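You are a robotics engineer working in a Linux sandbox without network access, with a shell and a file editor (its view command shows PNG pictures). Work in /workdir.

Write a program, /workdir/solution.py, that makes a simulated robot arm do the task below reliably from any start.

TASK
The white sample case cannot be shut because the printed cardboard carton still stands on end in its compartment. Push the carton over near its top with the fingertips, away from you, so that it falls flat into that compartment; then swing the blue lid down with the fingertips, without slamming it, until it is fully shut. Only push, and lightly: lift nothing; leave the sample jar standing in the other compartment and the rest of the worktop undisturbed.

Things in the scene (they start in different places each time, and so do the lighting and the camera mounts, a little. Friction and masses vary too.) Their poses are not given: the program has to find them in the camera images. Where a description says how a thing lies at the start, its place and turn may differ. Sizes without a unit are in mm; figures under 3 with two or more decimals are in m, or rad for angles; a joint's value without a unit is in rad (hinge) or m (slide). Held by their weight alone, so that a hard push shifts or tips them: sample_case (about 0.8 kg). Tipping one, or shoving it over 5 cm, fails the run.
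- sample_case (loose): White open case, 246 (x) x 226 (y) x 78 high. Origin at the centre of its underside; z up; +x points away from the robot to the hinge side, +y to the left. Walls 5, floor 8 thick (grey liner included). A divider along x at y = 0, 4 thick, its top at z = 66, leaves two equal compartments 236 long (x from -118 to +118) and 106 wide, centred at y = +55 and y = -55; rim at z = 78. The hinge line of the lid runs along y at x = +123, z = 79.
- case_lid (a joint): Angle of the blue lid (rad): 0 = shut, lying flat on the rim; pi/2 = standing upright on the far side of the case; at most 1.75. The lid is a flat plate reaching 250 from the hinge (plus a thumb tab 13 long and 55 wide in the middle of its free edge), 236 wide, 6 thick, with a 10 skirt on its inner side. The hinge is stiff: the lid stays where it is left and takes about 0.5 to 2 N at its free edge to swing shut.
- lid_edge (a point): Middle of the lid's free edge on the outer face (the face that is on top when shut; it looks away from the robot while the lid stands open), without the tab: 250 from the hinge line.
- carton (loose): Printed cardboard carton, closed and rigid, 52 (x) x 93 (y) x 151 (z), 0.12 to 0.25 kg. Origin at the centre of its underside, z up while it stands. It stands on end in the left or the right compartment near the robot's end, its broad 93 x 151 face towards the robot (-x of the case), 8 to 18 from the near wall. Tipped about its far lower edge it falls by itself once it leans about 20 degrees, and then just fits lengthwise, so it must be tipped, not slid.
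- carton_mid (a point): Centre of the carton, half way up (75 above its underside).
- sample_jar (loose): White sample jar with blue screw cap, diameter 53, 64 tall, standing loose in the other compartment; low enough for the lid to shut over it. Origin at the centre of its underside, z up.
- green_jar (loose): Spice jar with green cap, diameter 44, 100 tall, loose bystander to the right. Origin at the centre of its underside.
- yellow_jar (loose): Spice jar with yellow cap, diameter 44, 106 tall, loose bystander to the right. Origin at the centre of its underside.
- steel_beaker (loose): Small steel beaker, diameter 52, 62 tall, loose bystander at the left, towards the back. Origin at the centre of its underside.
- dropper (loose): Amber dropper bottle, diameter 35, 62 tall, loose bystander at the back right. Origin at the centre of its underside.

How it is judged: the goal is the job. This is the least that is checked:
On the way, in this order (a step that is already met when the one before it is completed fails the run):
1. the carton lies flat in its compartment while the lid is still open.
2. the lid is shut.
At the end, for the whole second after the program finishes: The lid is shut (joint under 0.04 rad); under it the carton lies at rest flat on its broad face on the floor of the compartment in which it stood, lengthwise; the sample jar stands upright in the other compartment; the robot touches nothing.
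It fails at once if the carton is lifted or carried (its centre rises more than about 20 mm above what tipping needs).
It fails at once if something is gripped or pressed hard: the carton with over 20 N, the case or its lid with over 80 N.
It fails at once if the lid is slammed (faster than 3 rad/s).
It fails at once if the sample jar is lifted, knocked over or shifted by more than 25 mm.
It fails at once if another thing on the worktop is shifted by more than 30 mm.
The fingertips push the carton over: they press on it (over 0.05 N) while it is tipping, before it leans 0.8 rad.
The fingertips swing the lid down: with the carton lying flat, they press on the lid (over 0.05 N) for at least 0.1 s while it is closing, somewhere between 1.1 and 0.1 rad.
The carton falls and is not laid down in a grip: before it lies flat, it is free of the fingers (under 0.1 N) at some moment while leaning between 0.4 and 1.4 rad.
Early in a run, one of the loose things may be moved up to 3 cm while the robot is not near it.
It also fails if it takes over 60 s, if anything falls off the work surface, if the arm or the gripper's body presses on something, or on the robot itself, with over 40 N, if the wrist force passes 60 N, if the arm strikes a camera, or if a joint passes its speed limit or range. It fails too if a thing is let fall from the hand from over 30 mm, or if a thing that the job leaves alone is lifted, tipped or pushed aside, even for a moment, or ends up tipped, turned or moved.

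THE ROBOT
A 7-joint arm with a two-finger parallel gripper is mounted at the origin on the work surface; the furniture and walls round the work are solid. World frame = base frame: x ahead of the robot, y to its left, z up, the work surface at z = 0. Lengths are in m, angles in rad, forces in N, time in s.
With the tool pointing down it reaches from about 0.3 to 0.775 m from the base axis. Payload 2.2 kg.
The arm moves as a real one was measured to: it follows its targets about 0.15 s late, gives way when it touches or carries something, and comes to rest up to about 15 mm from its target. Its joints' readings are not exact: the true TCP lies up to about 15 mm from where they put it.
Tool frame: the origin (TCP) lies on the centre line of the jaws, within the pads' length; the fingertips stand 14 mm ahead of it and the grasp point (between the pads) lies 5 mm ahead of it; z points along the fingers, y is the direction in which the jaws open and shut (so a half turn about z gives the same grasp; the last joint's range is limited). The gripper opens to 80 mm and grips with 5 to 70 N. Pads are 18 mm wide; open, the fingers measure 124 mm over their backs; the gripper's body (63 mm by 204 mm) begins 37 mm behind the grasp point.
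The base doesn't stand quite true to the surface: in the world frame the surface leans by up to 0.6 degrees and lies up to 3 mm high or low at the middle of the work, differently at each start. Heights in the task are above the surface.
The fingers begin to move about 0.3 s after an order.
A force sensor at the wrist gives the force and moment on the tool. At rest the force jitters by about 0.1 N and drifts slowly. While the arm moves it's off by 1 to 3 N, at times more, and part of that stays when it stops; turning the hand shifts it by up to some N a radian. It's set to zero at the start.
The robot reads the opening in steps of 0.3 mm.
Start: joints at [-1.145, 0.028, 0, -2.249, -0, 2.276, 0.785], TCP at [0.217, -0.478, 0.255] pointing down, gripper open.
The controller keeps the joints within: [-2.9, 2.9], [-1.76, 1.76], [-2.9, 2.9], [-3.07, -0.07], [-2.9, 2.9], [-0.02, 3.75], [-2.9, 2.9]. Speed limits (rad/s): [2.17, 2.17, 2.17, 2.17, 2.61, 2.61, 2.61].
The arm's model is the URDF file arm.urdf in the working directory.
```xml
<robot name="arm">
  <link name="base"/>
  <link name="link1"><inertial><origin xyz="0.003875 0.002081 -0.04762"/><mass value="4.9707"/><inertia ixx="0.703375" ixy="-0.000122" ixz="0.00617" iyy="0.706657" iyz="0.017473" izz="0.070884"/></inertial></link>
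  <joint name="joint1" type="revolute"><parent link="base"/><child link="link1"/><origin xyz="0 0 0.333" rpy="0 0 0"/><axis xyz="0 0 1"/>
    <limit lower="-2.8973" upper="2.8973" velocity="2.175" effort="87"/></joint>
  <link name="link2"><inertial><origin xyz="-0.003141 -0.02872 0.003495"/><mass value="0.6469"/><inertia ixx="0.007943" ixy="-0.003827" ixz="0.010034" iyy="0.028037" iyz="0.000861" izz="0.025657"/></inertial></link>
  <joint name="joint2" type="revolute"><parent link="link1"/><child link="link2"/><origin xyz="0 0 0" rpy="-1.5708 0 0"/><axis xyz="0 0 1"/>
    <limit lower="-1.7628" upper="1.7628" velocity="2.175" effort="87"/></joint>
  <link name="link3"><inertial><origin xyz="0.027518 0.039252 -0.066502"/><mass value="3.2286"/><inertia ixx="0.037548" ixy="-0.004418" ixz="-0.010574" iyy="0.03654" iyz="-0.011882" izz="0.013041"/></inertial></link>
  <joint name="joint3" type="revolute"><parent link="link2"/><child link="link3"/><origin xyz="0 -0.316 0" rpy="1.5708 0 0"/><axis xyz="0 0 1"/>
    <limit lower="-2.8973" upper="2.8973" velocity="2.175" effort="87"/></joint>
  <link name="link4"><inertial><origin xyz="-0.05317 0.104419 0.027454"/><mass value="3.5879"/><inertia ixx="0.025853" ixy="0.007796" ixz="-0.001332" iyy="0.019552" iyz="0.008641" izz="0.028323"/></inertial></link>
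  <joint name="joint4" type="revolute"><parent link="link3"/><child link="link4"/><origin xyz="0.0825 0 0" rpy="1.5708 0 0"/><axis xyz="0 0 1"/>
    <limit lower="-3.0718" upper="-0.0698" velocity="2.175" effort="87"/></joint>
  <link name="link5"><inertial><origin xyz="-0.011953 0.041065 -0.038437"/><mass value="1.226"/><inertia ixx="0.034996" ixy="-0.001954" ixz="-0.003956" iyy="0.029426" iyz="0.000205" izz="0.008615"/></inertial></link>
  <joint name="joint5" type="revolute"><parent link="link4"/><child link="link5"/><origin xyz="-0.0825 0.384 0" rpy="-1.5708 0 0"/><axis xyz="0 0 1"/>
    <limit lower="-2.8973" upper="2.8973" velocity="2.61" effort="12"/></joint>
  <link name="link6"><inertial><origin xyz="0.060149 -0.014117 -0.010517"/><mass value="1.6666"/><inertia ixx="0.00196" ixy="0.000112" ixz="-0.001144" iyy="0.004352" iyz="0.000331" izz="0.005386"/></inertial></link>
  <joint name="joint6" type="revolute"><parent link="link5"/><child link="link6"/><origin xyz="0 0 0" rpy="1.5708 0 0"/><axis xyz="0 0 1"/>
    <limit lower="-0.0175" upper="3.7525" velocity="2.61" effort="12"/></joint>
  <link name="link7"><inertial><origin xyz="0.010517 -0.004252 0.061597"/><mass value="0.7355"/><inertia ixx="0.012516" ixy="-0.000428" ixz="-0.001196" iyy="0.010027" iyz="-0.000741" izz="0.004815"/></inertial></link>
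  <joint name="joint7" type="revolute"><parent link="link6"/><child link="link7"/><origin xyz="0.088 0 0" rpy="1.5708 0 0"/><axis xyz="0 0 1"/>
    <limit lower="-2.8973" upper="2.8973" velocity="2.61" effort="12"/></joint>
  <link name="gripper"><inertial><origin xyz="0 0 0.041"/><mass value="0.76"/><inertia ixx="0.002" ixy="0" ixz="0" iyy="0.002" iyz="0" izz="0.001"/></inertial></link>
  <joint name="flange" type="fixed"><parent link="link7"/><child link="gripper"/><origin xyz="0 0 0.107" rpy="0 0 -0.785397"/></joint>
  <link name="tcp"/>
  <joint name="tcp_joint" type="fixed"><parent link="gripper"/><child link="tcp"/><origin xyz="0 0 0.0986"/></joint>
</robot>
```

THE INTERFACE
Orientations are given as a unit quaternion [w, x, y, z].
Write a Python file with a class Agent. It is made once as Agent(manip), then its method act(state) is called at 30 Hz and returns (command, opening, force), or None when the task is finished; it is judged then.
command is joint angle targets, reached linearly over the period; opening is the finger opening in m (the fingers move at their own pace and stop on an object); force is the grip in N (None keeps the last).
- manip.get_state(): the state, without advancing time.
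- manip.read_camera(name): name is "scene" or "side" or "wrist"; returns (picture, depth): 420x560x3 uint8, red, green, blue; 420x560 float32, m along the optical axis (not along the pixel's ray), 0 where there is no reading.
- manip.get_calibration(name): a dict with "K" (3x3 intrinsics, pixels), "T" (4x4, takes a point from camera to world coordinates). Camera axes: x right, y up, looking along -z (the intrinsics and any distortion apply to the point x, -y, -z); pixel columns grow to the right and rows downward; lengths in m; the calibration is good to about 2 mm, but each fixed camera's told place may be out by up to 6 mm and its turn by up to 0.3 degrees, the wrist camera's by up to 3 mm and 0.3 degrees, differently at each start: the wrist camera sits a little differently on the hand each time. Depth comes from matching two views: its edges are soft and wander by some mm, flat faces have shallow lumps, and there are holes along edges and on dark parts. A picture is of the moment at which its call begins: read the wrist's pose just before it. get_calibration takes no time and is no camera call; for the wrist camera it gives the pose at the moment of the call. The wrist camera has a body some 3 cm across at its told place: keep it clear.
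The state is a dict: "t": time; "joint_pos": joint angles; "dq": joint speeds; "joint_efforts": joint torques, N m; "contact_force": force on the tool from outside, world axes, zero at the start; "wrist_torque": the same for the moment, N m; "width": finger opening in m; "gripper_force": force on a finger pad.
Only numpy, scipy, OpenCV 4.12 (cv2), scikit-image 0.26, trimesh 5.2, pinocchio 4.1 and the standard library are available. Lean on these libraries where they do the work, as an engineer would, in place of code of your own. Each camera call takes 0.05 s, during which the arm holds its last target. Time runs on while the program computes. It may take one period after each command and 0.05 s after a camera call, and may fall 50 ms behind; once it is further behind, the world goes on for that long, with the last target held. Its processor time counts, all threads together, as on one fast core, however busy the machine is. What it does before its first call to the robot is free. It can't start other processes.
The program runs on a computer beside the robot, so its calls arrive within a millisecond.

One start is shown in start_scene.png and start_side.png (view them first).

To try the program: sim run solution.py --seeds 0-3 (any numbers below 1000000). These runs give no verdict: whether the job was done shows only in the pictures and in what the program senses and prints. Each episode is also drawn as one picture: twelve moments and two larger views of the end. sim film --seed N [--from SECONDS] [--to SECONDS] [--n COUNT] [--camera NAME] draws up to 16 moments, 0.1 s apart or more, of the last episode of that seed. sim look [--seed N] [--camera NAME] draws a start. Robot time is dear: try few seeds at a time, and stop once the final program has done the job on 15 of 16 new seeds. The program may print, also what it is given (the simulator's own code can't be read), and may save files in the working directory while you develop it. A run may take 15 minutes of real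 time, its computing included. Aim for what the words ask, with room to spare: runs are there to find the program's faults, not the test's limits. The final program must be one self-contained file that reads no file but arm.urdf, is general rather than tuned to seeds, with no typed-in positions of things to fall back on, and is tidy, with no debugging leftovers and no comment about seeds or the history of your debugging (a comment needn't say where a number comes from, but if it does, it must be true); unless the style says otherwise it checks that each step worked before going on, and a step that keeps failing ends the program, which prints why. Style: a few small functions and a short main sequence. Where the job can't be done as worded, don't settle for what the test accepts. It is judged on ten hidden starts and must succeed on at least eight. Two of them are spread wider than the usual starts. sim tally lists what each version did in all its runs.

View /workdir/start_scene.png

View /workdir/start_side.png

```bash
cd /workdir; ls -la; sim --help; sim run --help; sim look --help; nproc
```

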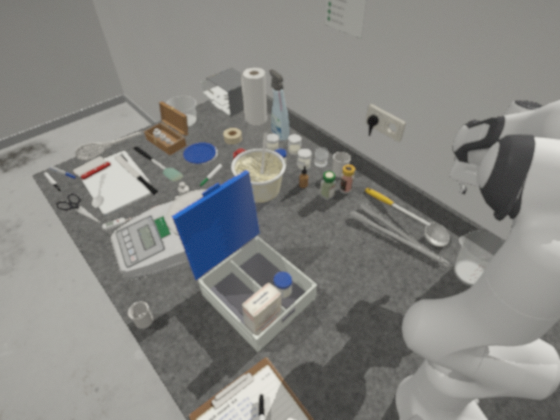

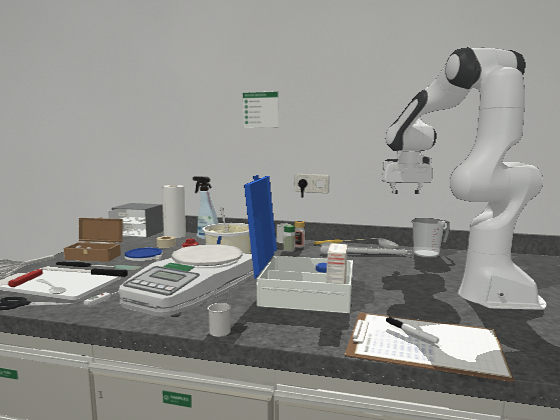

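```text
total 604
drwxr-xr-x  3 agent agent   4096 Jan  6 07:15 .
drwxr-xr-x 23 root  root    4096 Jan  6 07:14 ..
-rw-r--r--  1 agent agent   3571 Jan  1  1970 arm.urdf
drwxr-xr-x  2 agent agent   4096 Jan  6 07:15 pics
-rw-r--r--  1 agent agent 302536 Jan  1  1970 start_scene.png
-rw-r--r--  1 agent agent 297180 Jan  1  1970 start_side.png
usage: sim [-h] {run,look,film,tally} ...

positional arguments:
  {run,look,film,tally}

options:
  -h, --help            show this help message and exit
usage: sim run [-h] [--seeds SEEDS] [--film] program

positional arguments:
  program

options:
  -h, --help     show this help message and exit
  --seeds SEEDS
  --film
usage: sim look [-h] [--seed SEED] [--camera CAMERA]

options:
  -h, --help       show this help message and exit
  --seed SEED
  --camera CAMERA
4
```

```bash
cd /workdir; mkdir -p d; cat > cap.py <<'E'
import numpy as np, pickle, time, os, pinocchio as pin
from scipy.spatial.transform import Rotation as Rot
class Agent:
    def __init__(s,m):
        s.m=m
    def act(s,st):
        m=s.m; o={}
        for c in ['scene','side','wrist']:
            o[c]=(m.get_calibration(c),)+tuple(m.read_camera(c))
        o['st']=st
        n=len([f for f in os.listdir('d') if f.startswith('s')])
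        pickle.dump(o,open('d/s%d_%d.pkl'%(n,int(o['scene'][1].sum())%10000),'wb'))
        print(n,st,{c:o[c][0] for c in ['scene','side','wrist']})
        return None
E
sim run cap.py --seeds 0; ls d pics; sim film --help; sim tally
```

```text
seed 0: ran (1.45 s)
  peaks (forces smoothed over 0.04 s; joint_speed as a share of its limit): {'wrist_N': 0.05, 'joint_speed': 0.0}
  printed:
    0 {'t': 0.0, 'joint_pos': array([-1.14510670e+00,  3.13984199e-02,  1.12821753e-04, -2.24825001e+00,
           -5.22605040e-06,  2.27638117e+00,  7.85412770e-01]), 'dq': array([-0.00308577, -0.00105415, -0.0024792 ,  0.0003848 ,  0.00143866,
            0.00444934,  0.00068977]), 'joint_efforts': array([-8.04020974e-02, -2.99809555e+01, -1.95244053e-02,  2.13635639e+01,
            4.73307202e-01,  2.40351142e+00, -8.86554547e-02]), 'contact_force': array([0., 0., 0.]), 'wrist_torque': array([-0.00170309, -0.00110162, -0.00256172]), 'gripper_force': 0.0, 'width': 0.08063999999999999} {'scene': {'K': array([[381.76565941,   0.        , 280.76360708],
           [  0.        , 381.76565941, 208.79109154],
           [  0.        ,   0.        ,   1.        ]]), 'T': array([[-0.66721551,  0.53619019, -0.51703341,  0.01725328],
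           [-0.74450308, -0.50168879,  0.44048101,  0.42977061],
           [-0.02320827,  0.67882872,  0.73392979,  0.96705938],
           [ 0.        ,  0.        ,  0.        ,  1.        ]])}, 'side': {'K': array([[424.69797698,   0.        , 288.25140208],
           [  0.        , 424.69797698, 215.51784787],
           [  0.        ,   0.        ,   1.        ]]), 'T': array([[-0.97190226,  0.02947119, -0.23353252,  0.26016105],
           [-0.23488719, -0.18590486,  0.95407934,  1.24785465],
           [-0.01529698,  0.98212567,  0.18760376,  0.45248301],
           [ 0.        ,  0.        ,  0.        ,  1.        ]])}, 'wrist': {'K': array([[442.96315644,   0.        , 270.69333048],
           [  0.        , 442.96315644, 211.35800212],
           [  0.        ,   0.        ,   1.        ]]), 'T': array([[-0.91026619,  0.38543014,  0.15119219,  0.25873946],
           [-0.41402124, -0.84618509, -0.33549547, -0.54864409],
           [-0.00137348, -0.36798696,  0.92982994,  0.33084524],
           [ 0.        ,  0.        ,  0.        ,  1.        ]])}}
1 run
d:
s0_3227.pkl

pics:
usage: sim film [-h] [--seed SEED] [--from START] [--to STOP] [--n N]
                [--camera CAMERA]

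options:
  -h, --help       show this help message and exit
  --seed SEED
  --from START
  --to STOP
  --n N
  --camera CAMERA
version 1, cap.py: 1 runs, on seeds 0; peak wrist force 0 N, highest fall 0 mm, largest shift of a thing to be left alone 0 mm
The program as it stands hasn't run.
```

```bash
cd /workdir; sim run cap.py --seeds 1-7 | grep -v '^  ' ; ls d pics; cat > v.py <<'E'
import pickle,glob,numpy as np,cv2
fs=sorted(glob.glob('d/s*.pkl'))
rows=[]
for f in fs[:4]:
    o=pickle.load(open(f,'rb'))
    r=[]
    for c in ['scene','side']:
        cal,im,d=o[c]; r+= [im[...,::-1],cv2.applyColorMap(np.clip((d-0.6)/1.0*255,0,255).astype('u1'),cv2.COLORMAP_TURBO)*(d>0)[...,None].astype('u1')]
    rows.append(np.hstack(r))
cv2.imwrite('v.png',np.vstack(rows))
E
python v.py
```

View /workdir/v.png

```text
seed 1: ran (1.45 s)
seed 2: ran (1.45 s)
seed 3: ran (1.45 s)
seed 4: ran (1.45 s)
seed 5: ran (1.45 s)
seed 6: ran (1.45 s)
seed 7: ran (1.45 s)
7 run
d:
s0_3227.pkl
s1_6757.pkl
s2_2454.pkl
s3_4305.pkl
s4_4470.pkl
s5_116.pkl
s5_6897.pkl
s7_1450.pkl

pics:
```

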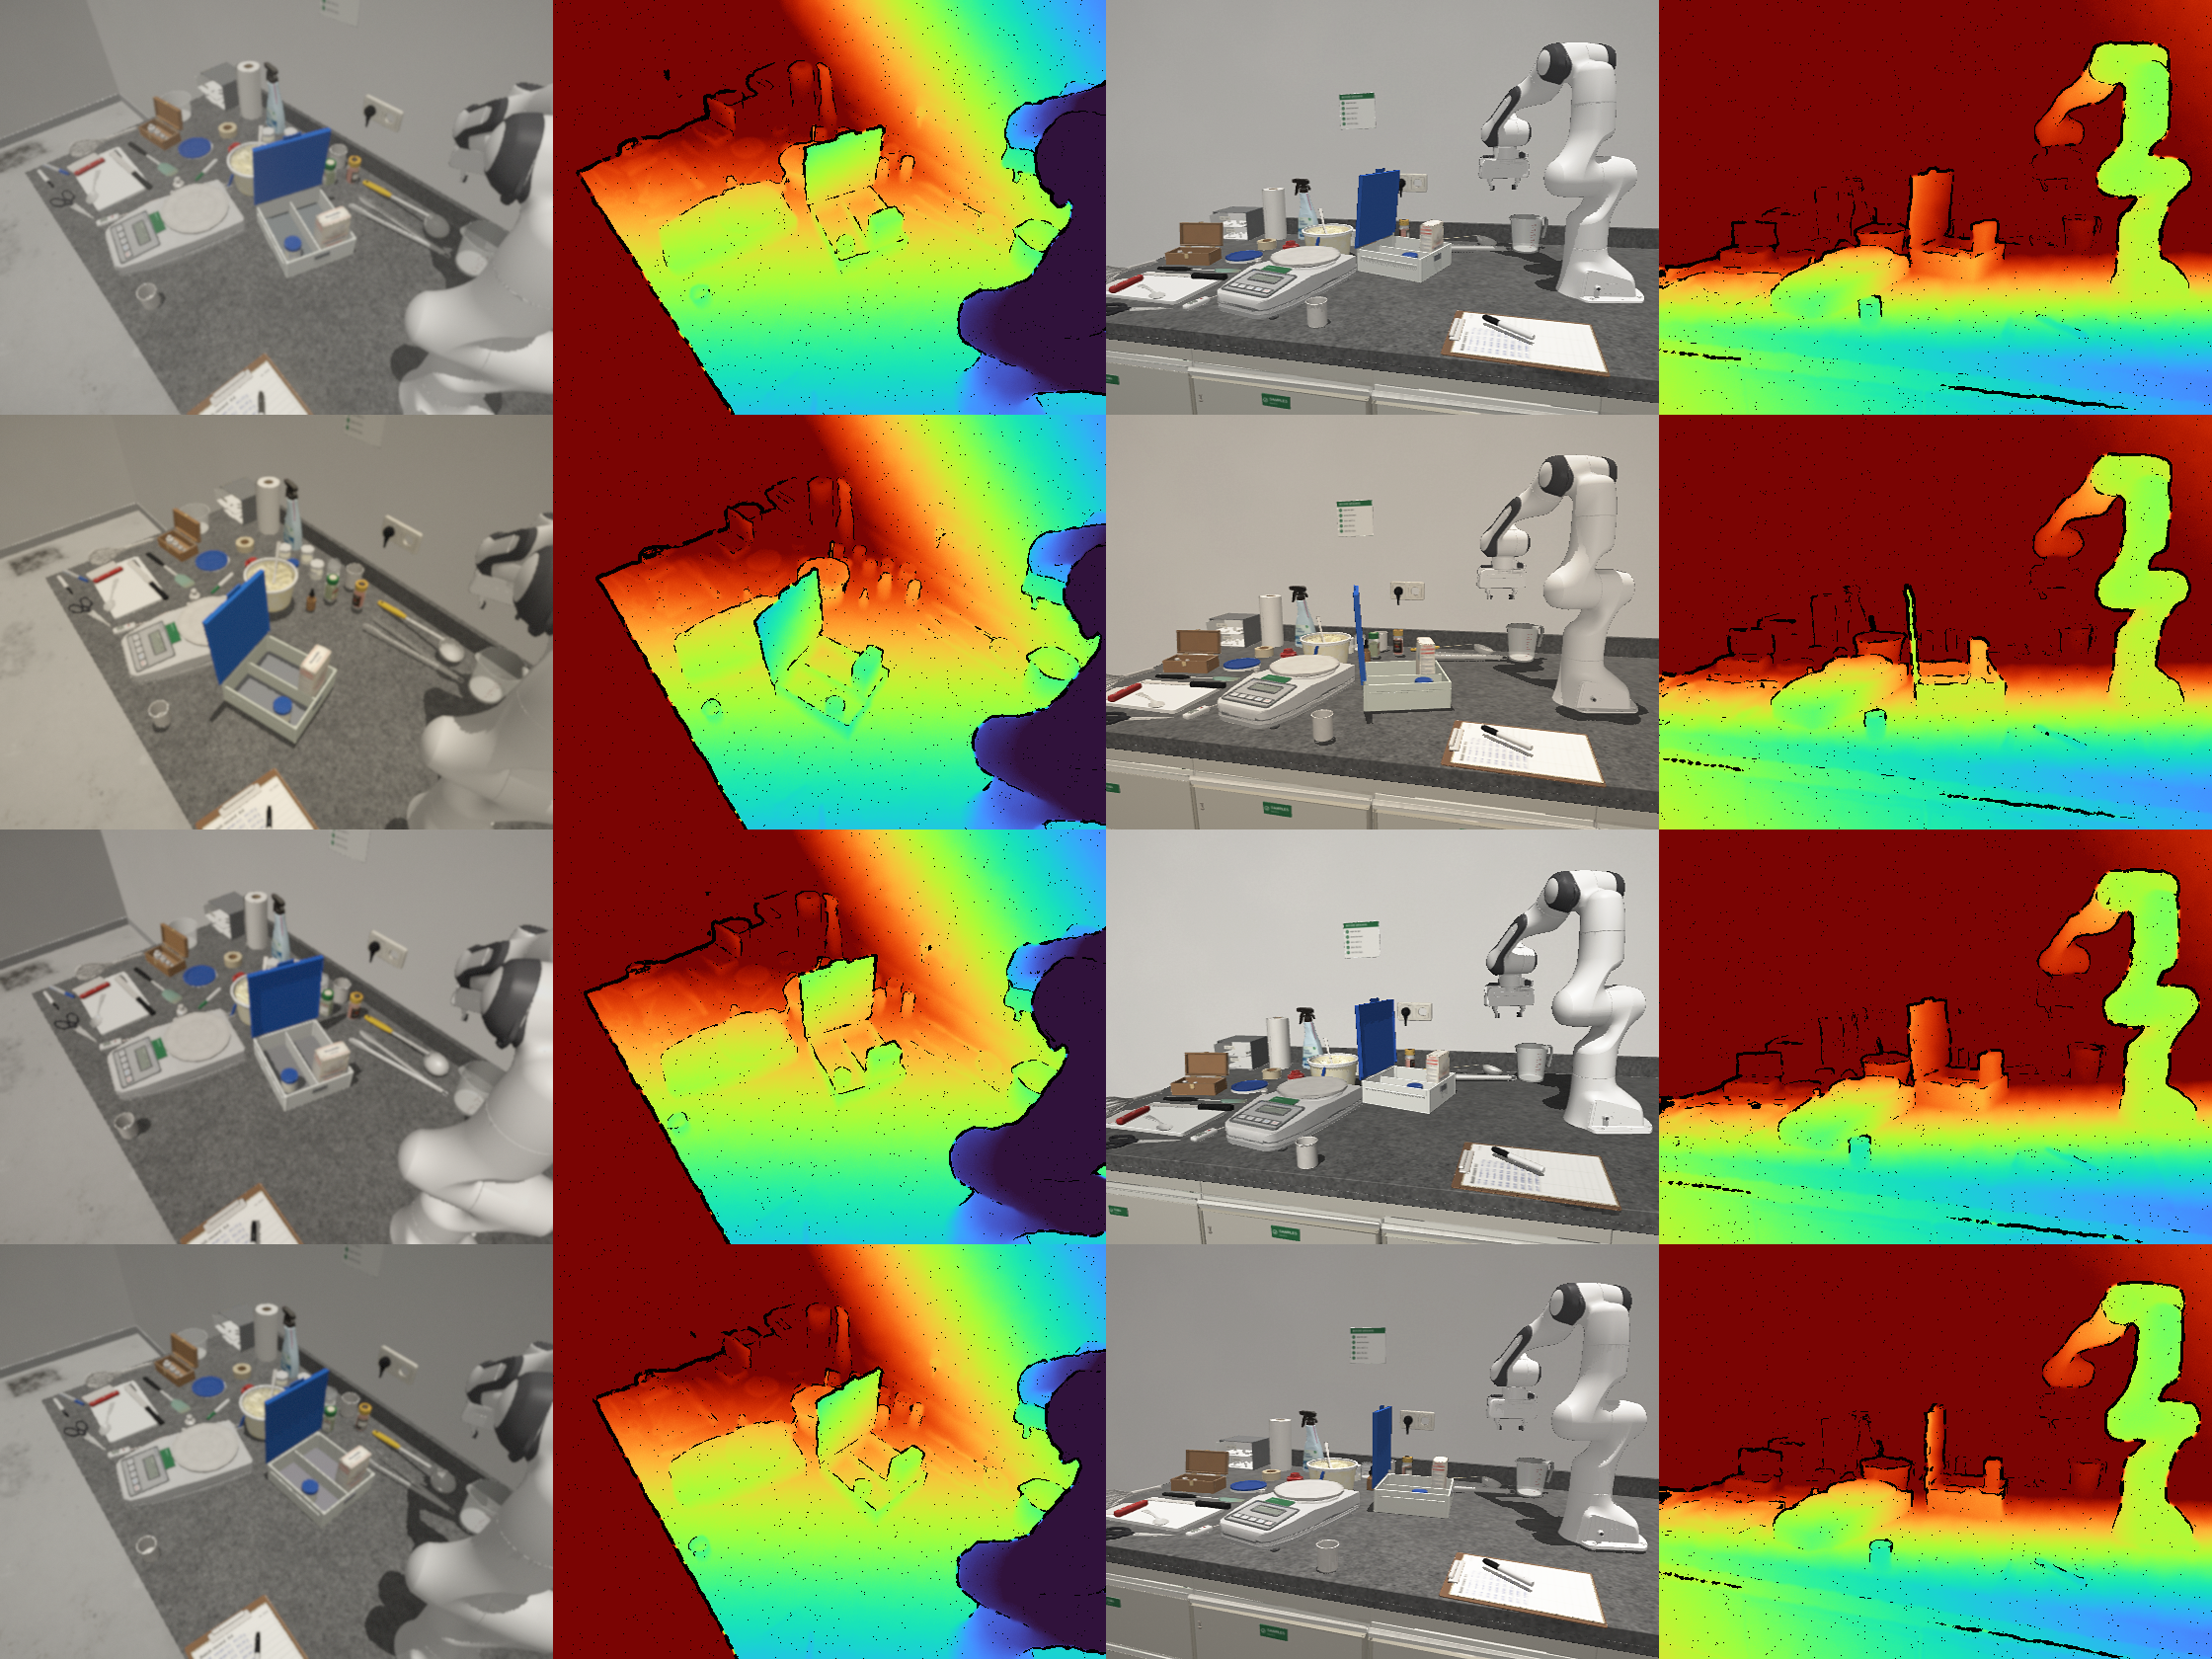

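```bash
cd /workdir; cat > v2.py <<'E'
import pickle,glob,numpy as np,cv2, pinocchio as pin
def cloud(cal,im,d):
    K,T=cal['K'],cal['T']; v,u=np.nonzero(d>0); z=d[v,u]
    P=np.c_[(u-K[0,2])/K[0,0]*z,-(v-K[1,2])/K[1,1]*z,-z]@T[:3,:3].T+T[:3,3]
    return P,im[v,u]
def top(P,C,mode):
    k=(P[:,0]>.15)&(P[:,0]<.95)&(abs(P[:,1])<.5)&(P[:,2]<.4); P=P[k];C=C[k];o=np.argsort(P[:,2]);P=P[o];C=C[o]
    im=np.zeros((400,500,3),'u1')
    col=C[:,::-1] if mode else cv2.applyColorMap(np.clip(P[:,2]/.2*255,0,255).astype('u1')[:,None],cv2.COLORMAP_TURBO)[:,0]
    im[((.95-P[:,0])*500).astype(int),((.5-P[:,1])*500).astype(int)]=col
    return im
if __name__=='__main__':
  rows=[]
  for f in sorted(glob.glob('d/s*.pkl')):
    o=pickle.load(open(f,'rb'))
    a=[cloud(*o[c]) for c in ['scene','side']]
    P=np.vstack([x[0] for x in a]);C=np.vstack([x[1] for x in a])
    rows.append(np.hstack([top(P,C,0),top(P,C,1)]))
    m=pin.buildModelFromUrdf('arm.urdf');D=m.createData();pin.framesForwardKinematics(m,D,o['st']['joint_pos'])
    np.set_printoptions(precision=4,suppress=True)
    print(np.linalg.inv(D.oMf[m.getFrameId('tcp')].homogeneous)@o['wrist'][0]['T'])
  print(D.oMf[m.getFrameId('tcp')].homogeneous)
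  cv2.imwrite('v.png',np.hstack([np.vstack(rows[:4]),np.vstack(rows[4:])]))
  cv2.imwrite('w.png',o['wrist'][1][...,::-1])
E
python v2.py
```

View /workdir/v.png

View /workdir/w.png

```text
[[ 0.0011  0.931   0.3649  0.0814]
 [ 1.     -0.0015  0.0009 -0.009 ]
 [ 0.0014  0.3649 -0.931  -0.0781]
 [ 0.      0.      0.      1.    ]]
[[ 0.0011  0.931   0.365   0.0814]
 [ 1.     -0.0015  0.0009 -0.009 ]
 [ 0.0014  0.365  -0.931  -0.0781]
 [ 0.      0.      0.      1.    ]]
[[ 0.0011  0.931   0.365   0.0814]
 [ 1.     -0.0015  0.0009 -0.009 ]
 [ 0.0014  0.365  -0.931  -0.0781]
 [ 0.      0.      0.      1.    ]]
[[ 0.0011  0.931   0.365   0.0814]
 [ 1.     -0.0015  0.0009 -0.009 ]
 [ 0.0014  0.365  -0.931  -0.0781]
 [ 0.      0.      0.      1.    ]]
[[ 0.0011  0.931   0.365   0.0814]
 [ 1.     -0.0015  0.0009 -0.009 ]
 [ 0.0014  0.365  -0.931  -0.0781]
 [ 0.      0.      0.      1.    ]]
[[ 0.0011  0.931   0.3649  0.0814]
 [ 1.     -0.0015  0.0009 -0.009 ]
 [ 0.0014  0.3649 -0.931  -0.0781]
 [ 0.      0.      0.      1.    ]]
[[ 0.0011  0.931   0.365   0.0814]
 [ 1.     -0.0015  0.0009 -0.009 ]
 [ 0.0014  0.365  -0.931  -0.0781]
 [ 0.      0.      0.      1.    ]]
[[ 0.0011  0.931   0.3649  0.0814]
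 [ 1.     -0.0015  0.0009 -0.009 ]
 [ 0.0014  0.3649 -0.931  -0.0781]
 [ 0.      0.      0.      1.    ]]
[[ 0.413  -0.9107 -0.0013  0.2168]
 [-0.9107 -0.413   0.003  -0.478 ]
 [-0.0033 -0.     -1.      0.253 ]
 [ 0.      0.      0.      1.    ]]
```

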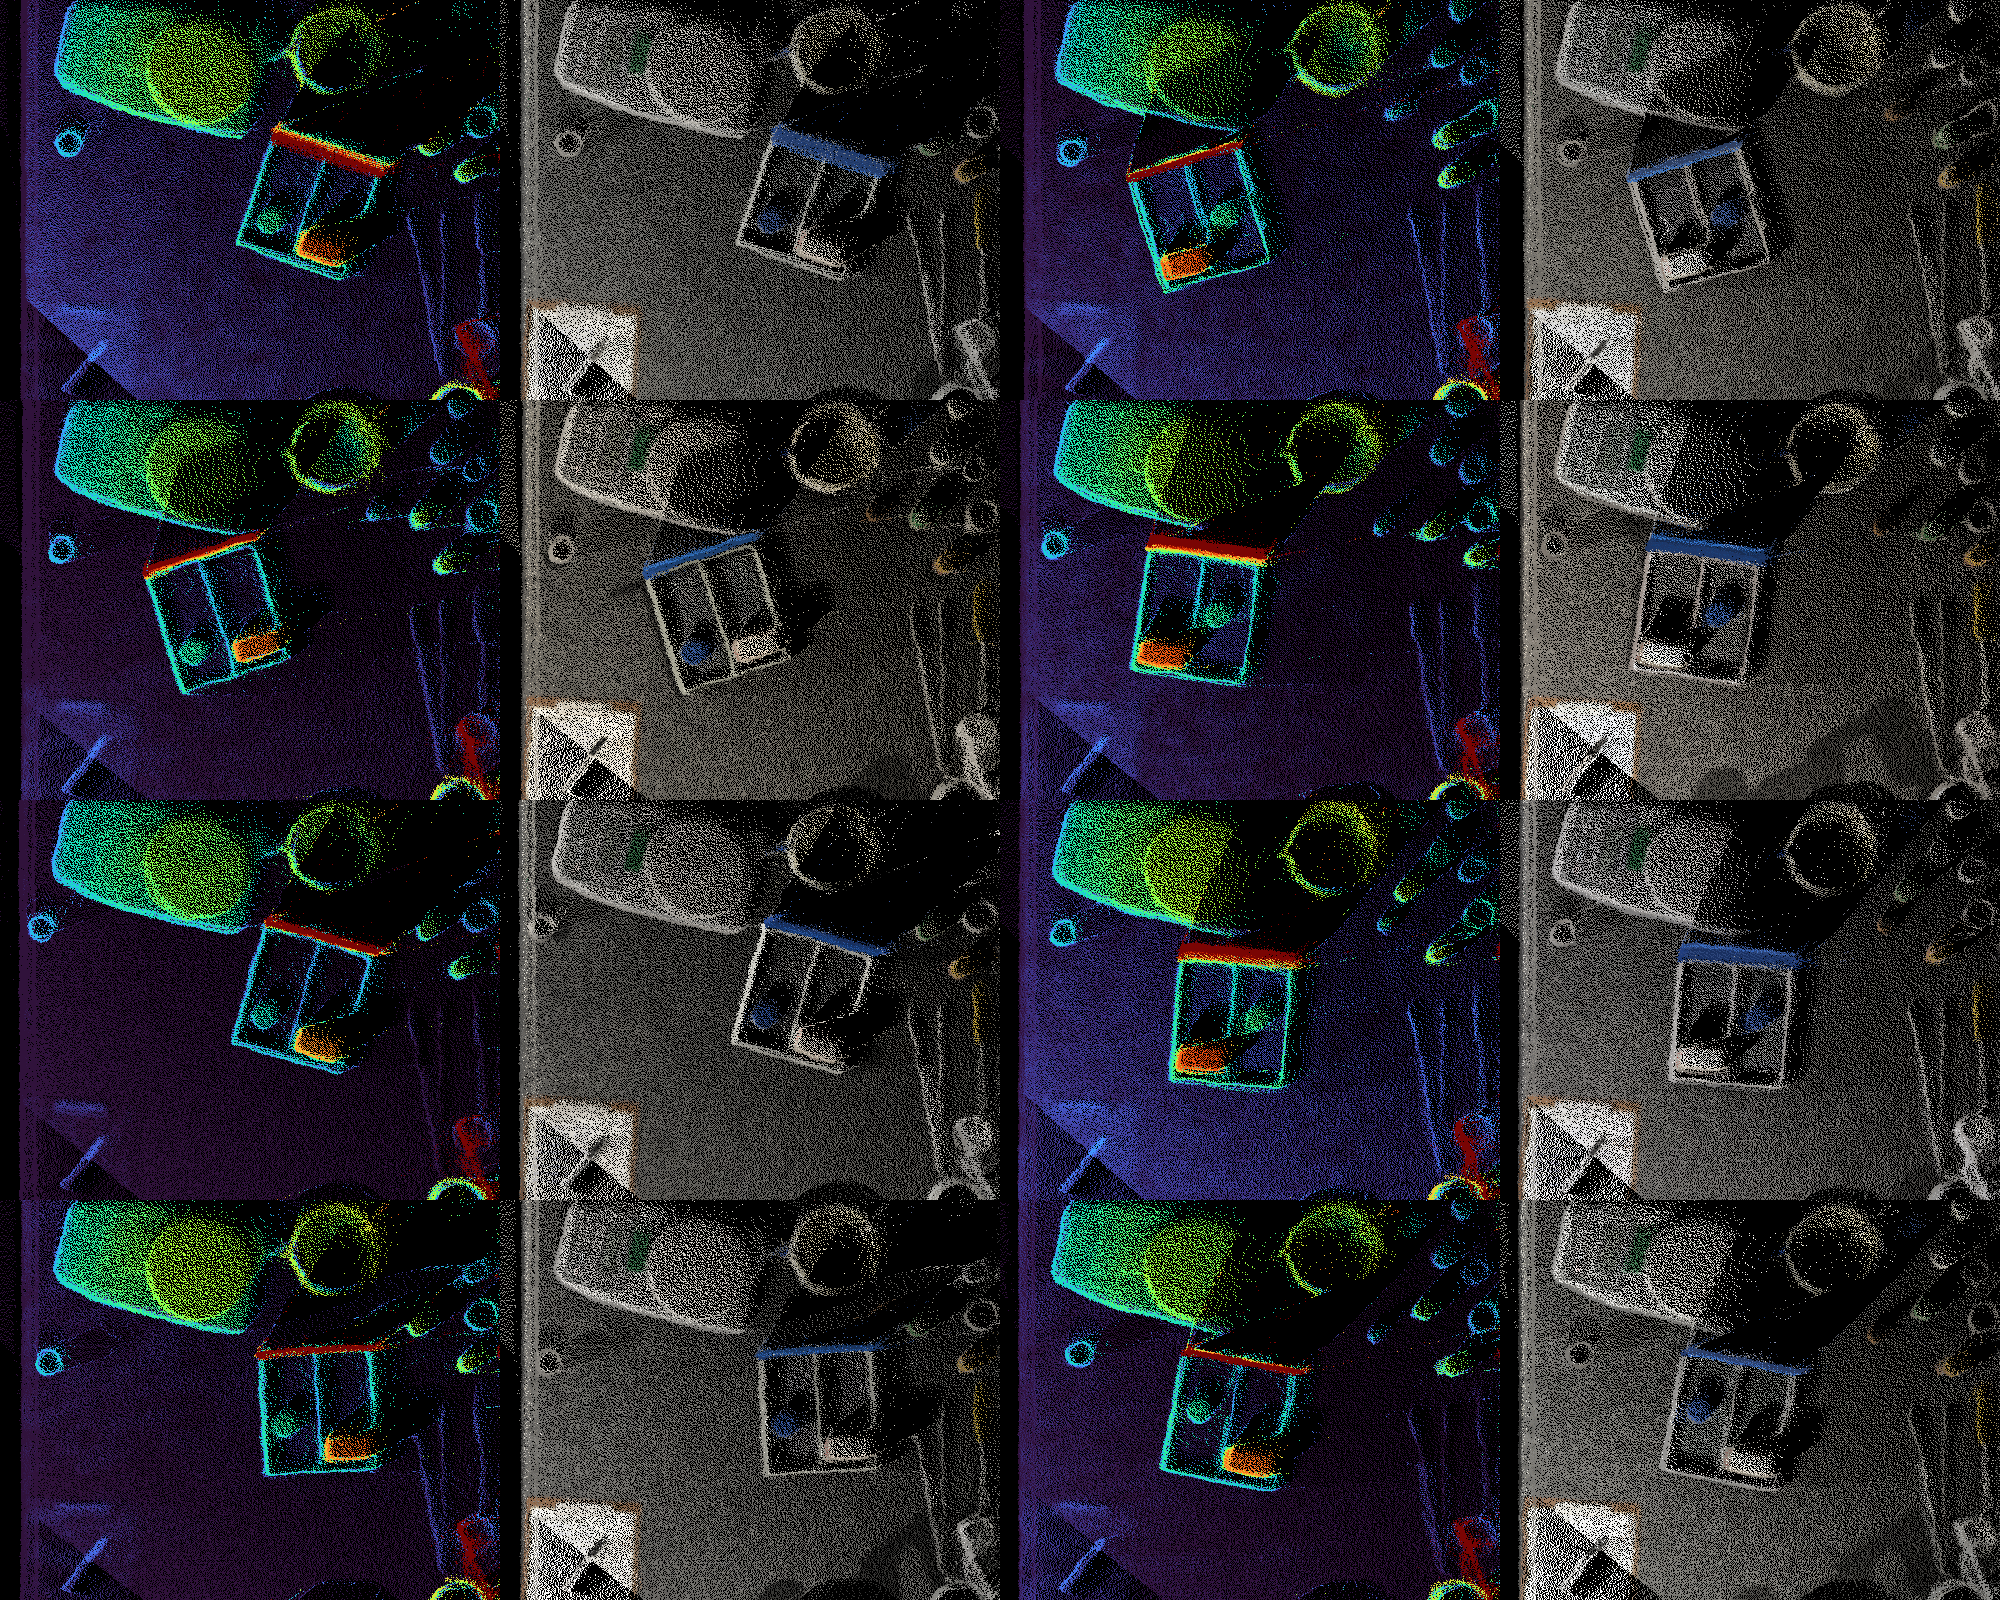

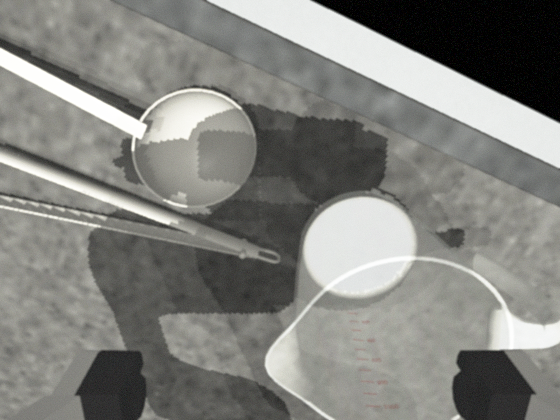

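```bash
cd /workdir; cat > solution.py <<'E'
"""Tip the carton over into its compartment, then swing the lid of the sample case shut."""
from collections import deque

import cv2
import numpy as np
import pinocchio as pin
from scipy.optimize import least_squares
from scipy.spatial.transform import Rotation

DT = 1 / 30
LAG = 5                     # control periods by which the arm trails its targets
TIP = 0.014                 # fingertips ahead of the TCP
PAD = 0.009                 # half width of a finger
OPENING = 0.02

# The case in its own frame, as boxes (centre, half size).
BODY = np.array([[0, 0, .004, .123, .113, .004], [0, 0, .033, .123, .002, .033],
                 [.1205, 0, .039, .0025, .113, .039], [-.1205, 0, .039, .0025, .113, .039],
                 [0, .1105, .039, .123, .0025, .039], [0, -.1105, .039, .123, .0025, .039]])
HINGE = np.array([.123, 0, .079])
# The lid in the hinge's frame: plate, tab and skirt.
LID = np.array([[-.125, 0, .003, .125, .118, .003], [-.2565, 0, .003, .0065, .0275, .003],
                [-.2485, 0, -.005, .0015, .118, .005],
                [-.125, .1165, -.005, .125, .0015, .005], [-.125, -.1165, -.005, .125, .0015, .005]])
FLOOR, RIM = 0.008, 0.078
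CARTON = np.array([.052, .093, .151])


class Failure(Exception):
    """A step did not work and the program has to stop."""


def frame(position, yaw=0.0, pitch=0.0):
    return pin.SE3(Rotation.from_euler("ZY", [yaw, pitch]).as_matrix(), np.array(position, float))


def local(pose, points):
    return (points - pose.translation) @ pose.rotation


def hand(tip, tilt):
    """TCP pose with the fingertips at `tip`, pointing down and `tilt` forwards."""
    return frame(tip, pitch=-tilt) * pin.SE3(np.diag([1., -1, -1]), np.array([0, 0, TIP]))


def read_cloud(manip, camera):
    """World points and a blue mask, without depth edges and the robot's own fingers."""
    calibration = manip.get_calibration(camera)
    picture, depth = manip.read_camera(camera)
    K, T = calibration["K"], calibration["T"]
    step = cv2.morphologyEx(depth, cv2.MORPH_GRADIENT, np.ones((3, 3), np.uint8))
    v, u = np.nonzero((depth > 0.14) & (step < 0.025 * depth))
    rays = np.c_[(u - K[0, 2]) / K[0, 0], (K[1, 2] - v) / K[1, 1], -np.ones(len(u))]
    blue = cv2.inRange(cv2.cvtColor(picture, cv2.COLOR_RGB2HSV), (98, 110, 25), (125, 255, 255))
    return (rays * depth[v, u, None]) @ T[:3, :3].T + T[:3, 3], blue[v, u] > 0


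def box_distance(points, boxes):
    outside = np.abs(points[:, None] - boxes[:, :3]) - boxes[:, 3:]
    return (np.linalg.norm(np.maximum(outside, 0), axis=2) + np.minimum(outside.max(2), 0)).min(1)


def thin(points, count):
    return points[::max(1, len(points) // count)]


def guess_case(points, blue):
    """Rough pose of the case and angle of the lid, from the plane of the standing lid."""
    lid = points[blue & (points[:, 2] > 0.13) & (points[:, 2] < 0.36) & (np.hypot(*points.T[:2]) < 0.9)]
    if len(lid) < 300:
        raise Failure("no open blue lid in sight")
    lid = lid[np.linalg.norm(lid - np.median(lid, 0), axis=1) < 0.18]
    centre = lid.mean(0)
    normal = np.linalg.svd(lid - centre, full_matrices=False)[2][2]
    normal *= np.sign(normal[:2] @ centre[:2])
    yaw, angle = np.arctan2(normal[1], normal[0]), np.arccos(normal[2])
    ahead = HINGE[0] - (centre[2] - HINGE[2]) / np.tan(angle)
    return frame([*centre[:2], 0], yaw) * frame([-ahead, 0, 0]), angle


def fit_case(points, blue, case, angle):
    """Refine the case's pose and the lid's angle by fitting the box model to a cloud."""
    def misfit(x, body, lid):
        pose = case * pin.exp6(x[:6])
        return np.r_[box_distance(local(pose, body), BODY),
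                     box_distance(local(pose * frame(HINGE, pitch=angle + x[6]), lid), LID),
                     0.3 * x[3:5]]

    for reach in (0.04, 0.012):
        p = local(case, points)
        near = (np.abs(p[:, :2]) < BODY[0, 3:5] + reach).all(1) & (p[:, 2] < RIM + reach)
        inside = (np.abs(p[:, :2]) < BODY[0, 3:5] - 0.005).all(1)
        body = thin(points[near & ~blue & (inside | (p[:, 2] > 0.025))], 1200)
        lid = thin(points[blue], 3000)
        lid = thin(lid[box_distance(local(case * frame(HINGE, pitch=angle), lid), LID) < 1.5 * reach], 500)
        fit = least_squares(misfit, np.zeros(7), args=(body, lid), loss="cauchy", f_scale=reach / 5, max_nfev=15)
        case, angle = case * pin.exp6(fit.x[:6]), angle + fit.x[6]
    share = np.mean(np.abs(fit.fun) < 0.005)
    return case, angle, share
E
cat > t1.py <<'E'
import pickle,glob,time,numpy as np,cv2
from solution import *
np.set_printoptions(precision=4,suppress=True,linewidth=150)
class M:
    def __init__(s,o): s.o=o
    def get_calibration(s,c): return s.o[c][0]
    def read_camera(s,c): return s.o[c][1:]
def draw(o,cam,case,ang):
    cal,im,d=o[cam]; im=cv2.resize(im[...,::-1],None,fx=2,fy=2)
    for pose,B in((case,BODY),(case*frame(HINGE,pitch=ang),LID[:2])):
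        for b in B:
            s=np.array([[i,j,k] for i in(-1,1) for j in(-1,1) for k in(-1,1)])
            p=(b[:3]+s*b[3:])@pose.rotation.T+pose.translation
            p=(p-cal['T'][:3,3])@cal['T'][:3,:3]*[1,-1,-1]; p=p@cal['K'].T; p=(p[:,:2]/p[:,2:]*2+.5).round().astype(int)
            for i in range(8):
                for j in range(i):
                    if (s[i]!=s[j]).sum()==1: cv2.line(im,tuple(map(int,p[i])),tuple(map(int,p[j])),(0,0,255),1)
    return im
def fmt(c): return np.r_[c.translation,Rotation.from_matrix(c.rotation).as_euler('ZYX')]
if __name__=='__main__':
  ims=[]
  for f in sorted(glob.glob('d/s*.pkl')):
    o=pickle.load(open(f,'rb')); t=time.process_time()
    P,b=read_cloud(M(o),'scene'); c,a=guess_case(P,b); c2,a2,sh=fit_case(P,b,c,a)
    print(fmt(c),round(a,3),fmt(c2),round(a2,3),round(sh,2),time.process_time()-t)
    ims.append(draw(o,'scene',c2,a2)[220:720,320:800])
  cv2.imwrite('v.png',np.vstack([np.hstack(ims[:4]),np.hstack(ims[4:])]))
E
OMP_NUM_THREADS=1 python t1.py
```

View /workdir/v.png

```text
[ 0.5426 -0.1197  0.     -0.3343  0.      0.    ] 1.454 [ 0.5396 -0.1162  0.01   -0.3227  0.0297  0.0613] 1.404 0.87 0.339663254
[0.5169 0.0668 0.     0.3154 0.     0.    ] 1.625 [0.5123 0.0636 0.0007 0.3162 0.0464 0.0049] 1.587 0.95 0.26768105899999994
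[ 0.5526 -0.1085  0.     -0.2684  0.      0.    ] 1.594 [ 0.5508 -0.1047 -0.0012 -0.2581  0.0046  0.0063] 1.582 0.85 0.3155955290000001
[ 0.5295 -0.1341  0.      0.0578  0.      0.    ] 1.561 [ 0.5251 -0.1361  0.0033  0.0815  0.0383  0.0169] 1.514 0.91 0.2612563499999998
[0.5173 0.1054 0.     0.2994 0.     0.    ] 1.515 [0.5109 0.1017 0.0132 0.2979 0.0665 0.0293] 1.464 0.95 0.2731806760000002
[ 0.5189  0.1082  0.     -0.137   0.      0.    ] 1.673 [ 0.5173  0.1074  0.0109 -0.1367  0.0262  0.0152] 1.647 0.93 0.27790710400000007
[ 0.5064  0.0391  0.     -0.0837  0.      0.    ] 1.672 [ 0.5027  0.0398  0.017  -0.0832  0.0427  0.0283] 1.641 0.93 0.22903878300000002
[ 0.511   0.038   0.     -0.1889  0.      0.    ] 1.541 [ 0.5056  0.0382  0.0018 -0.1896  0.0437 -0.0131] 1.51 0.89 0.27416997499999995
```

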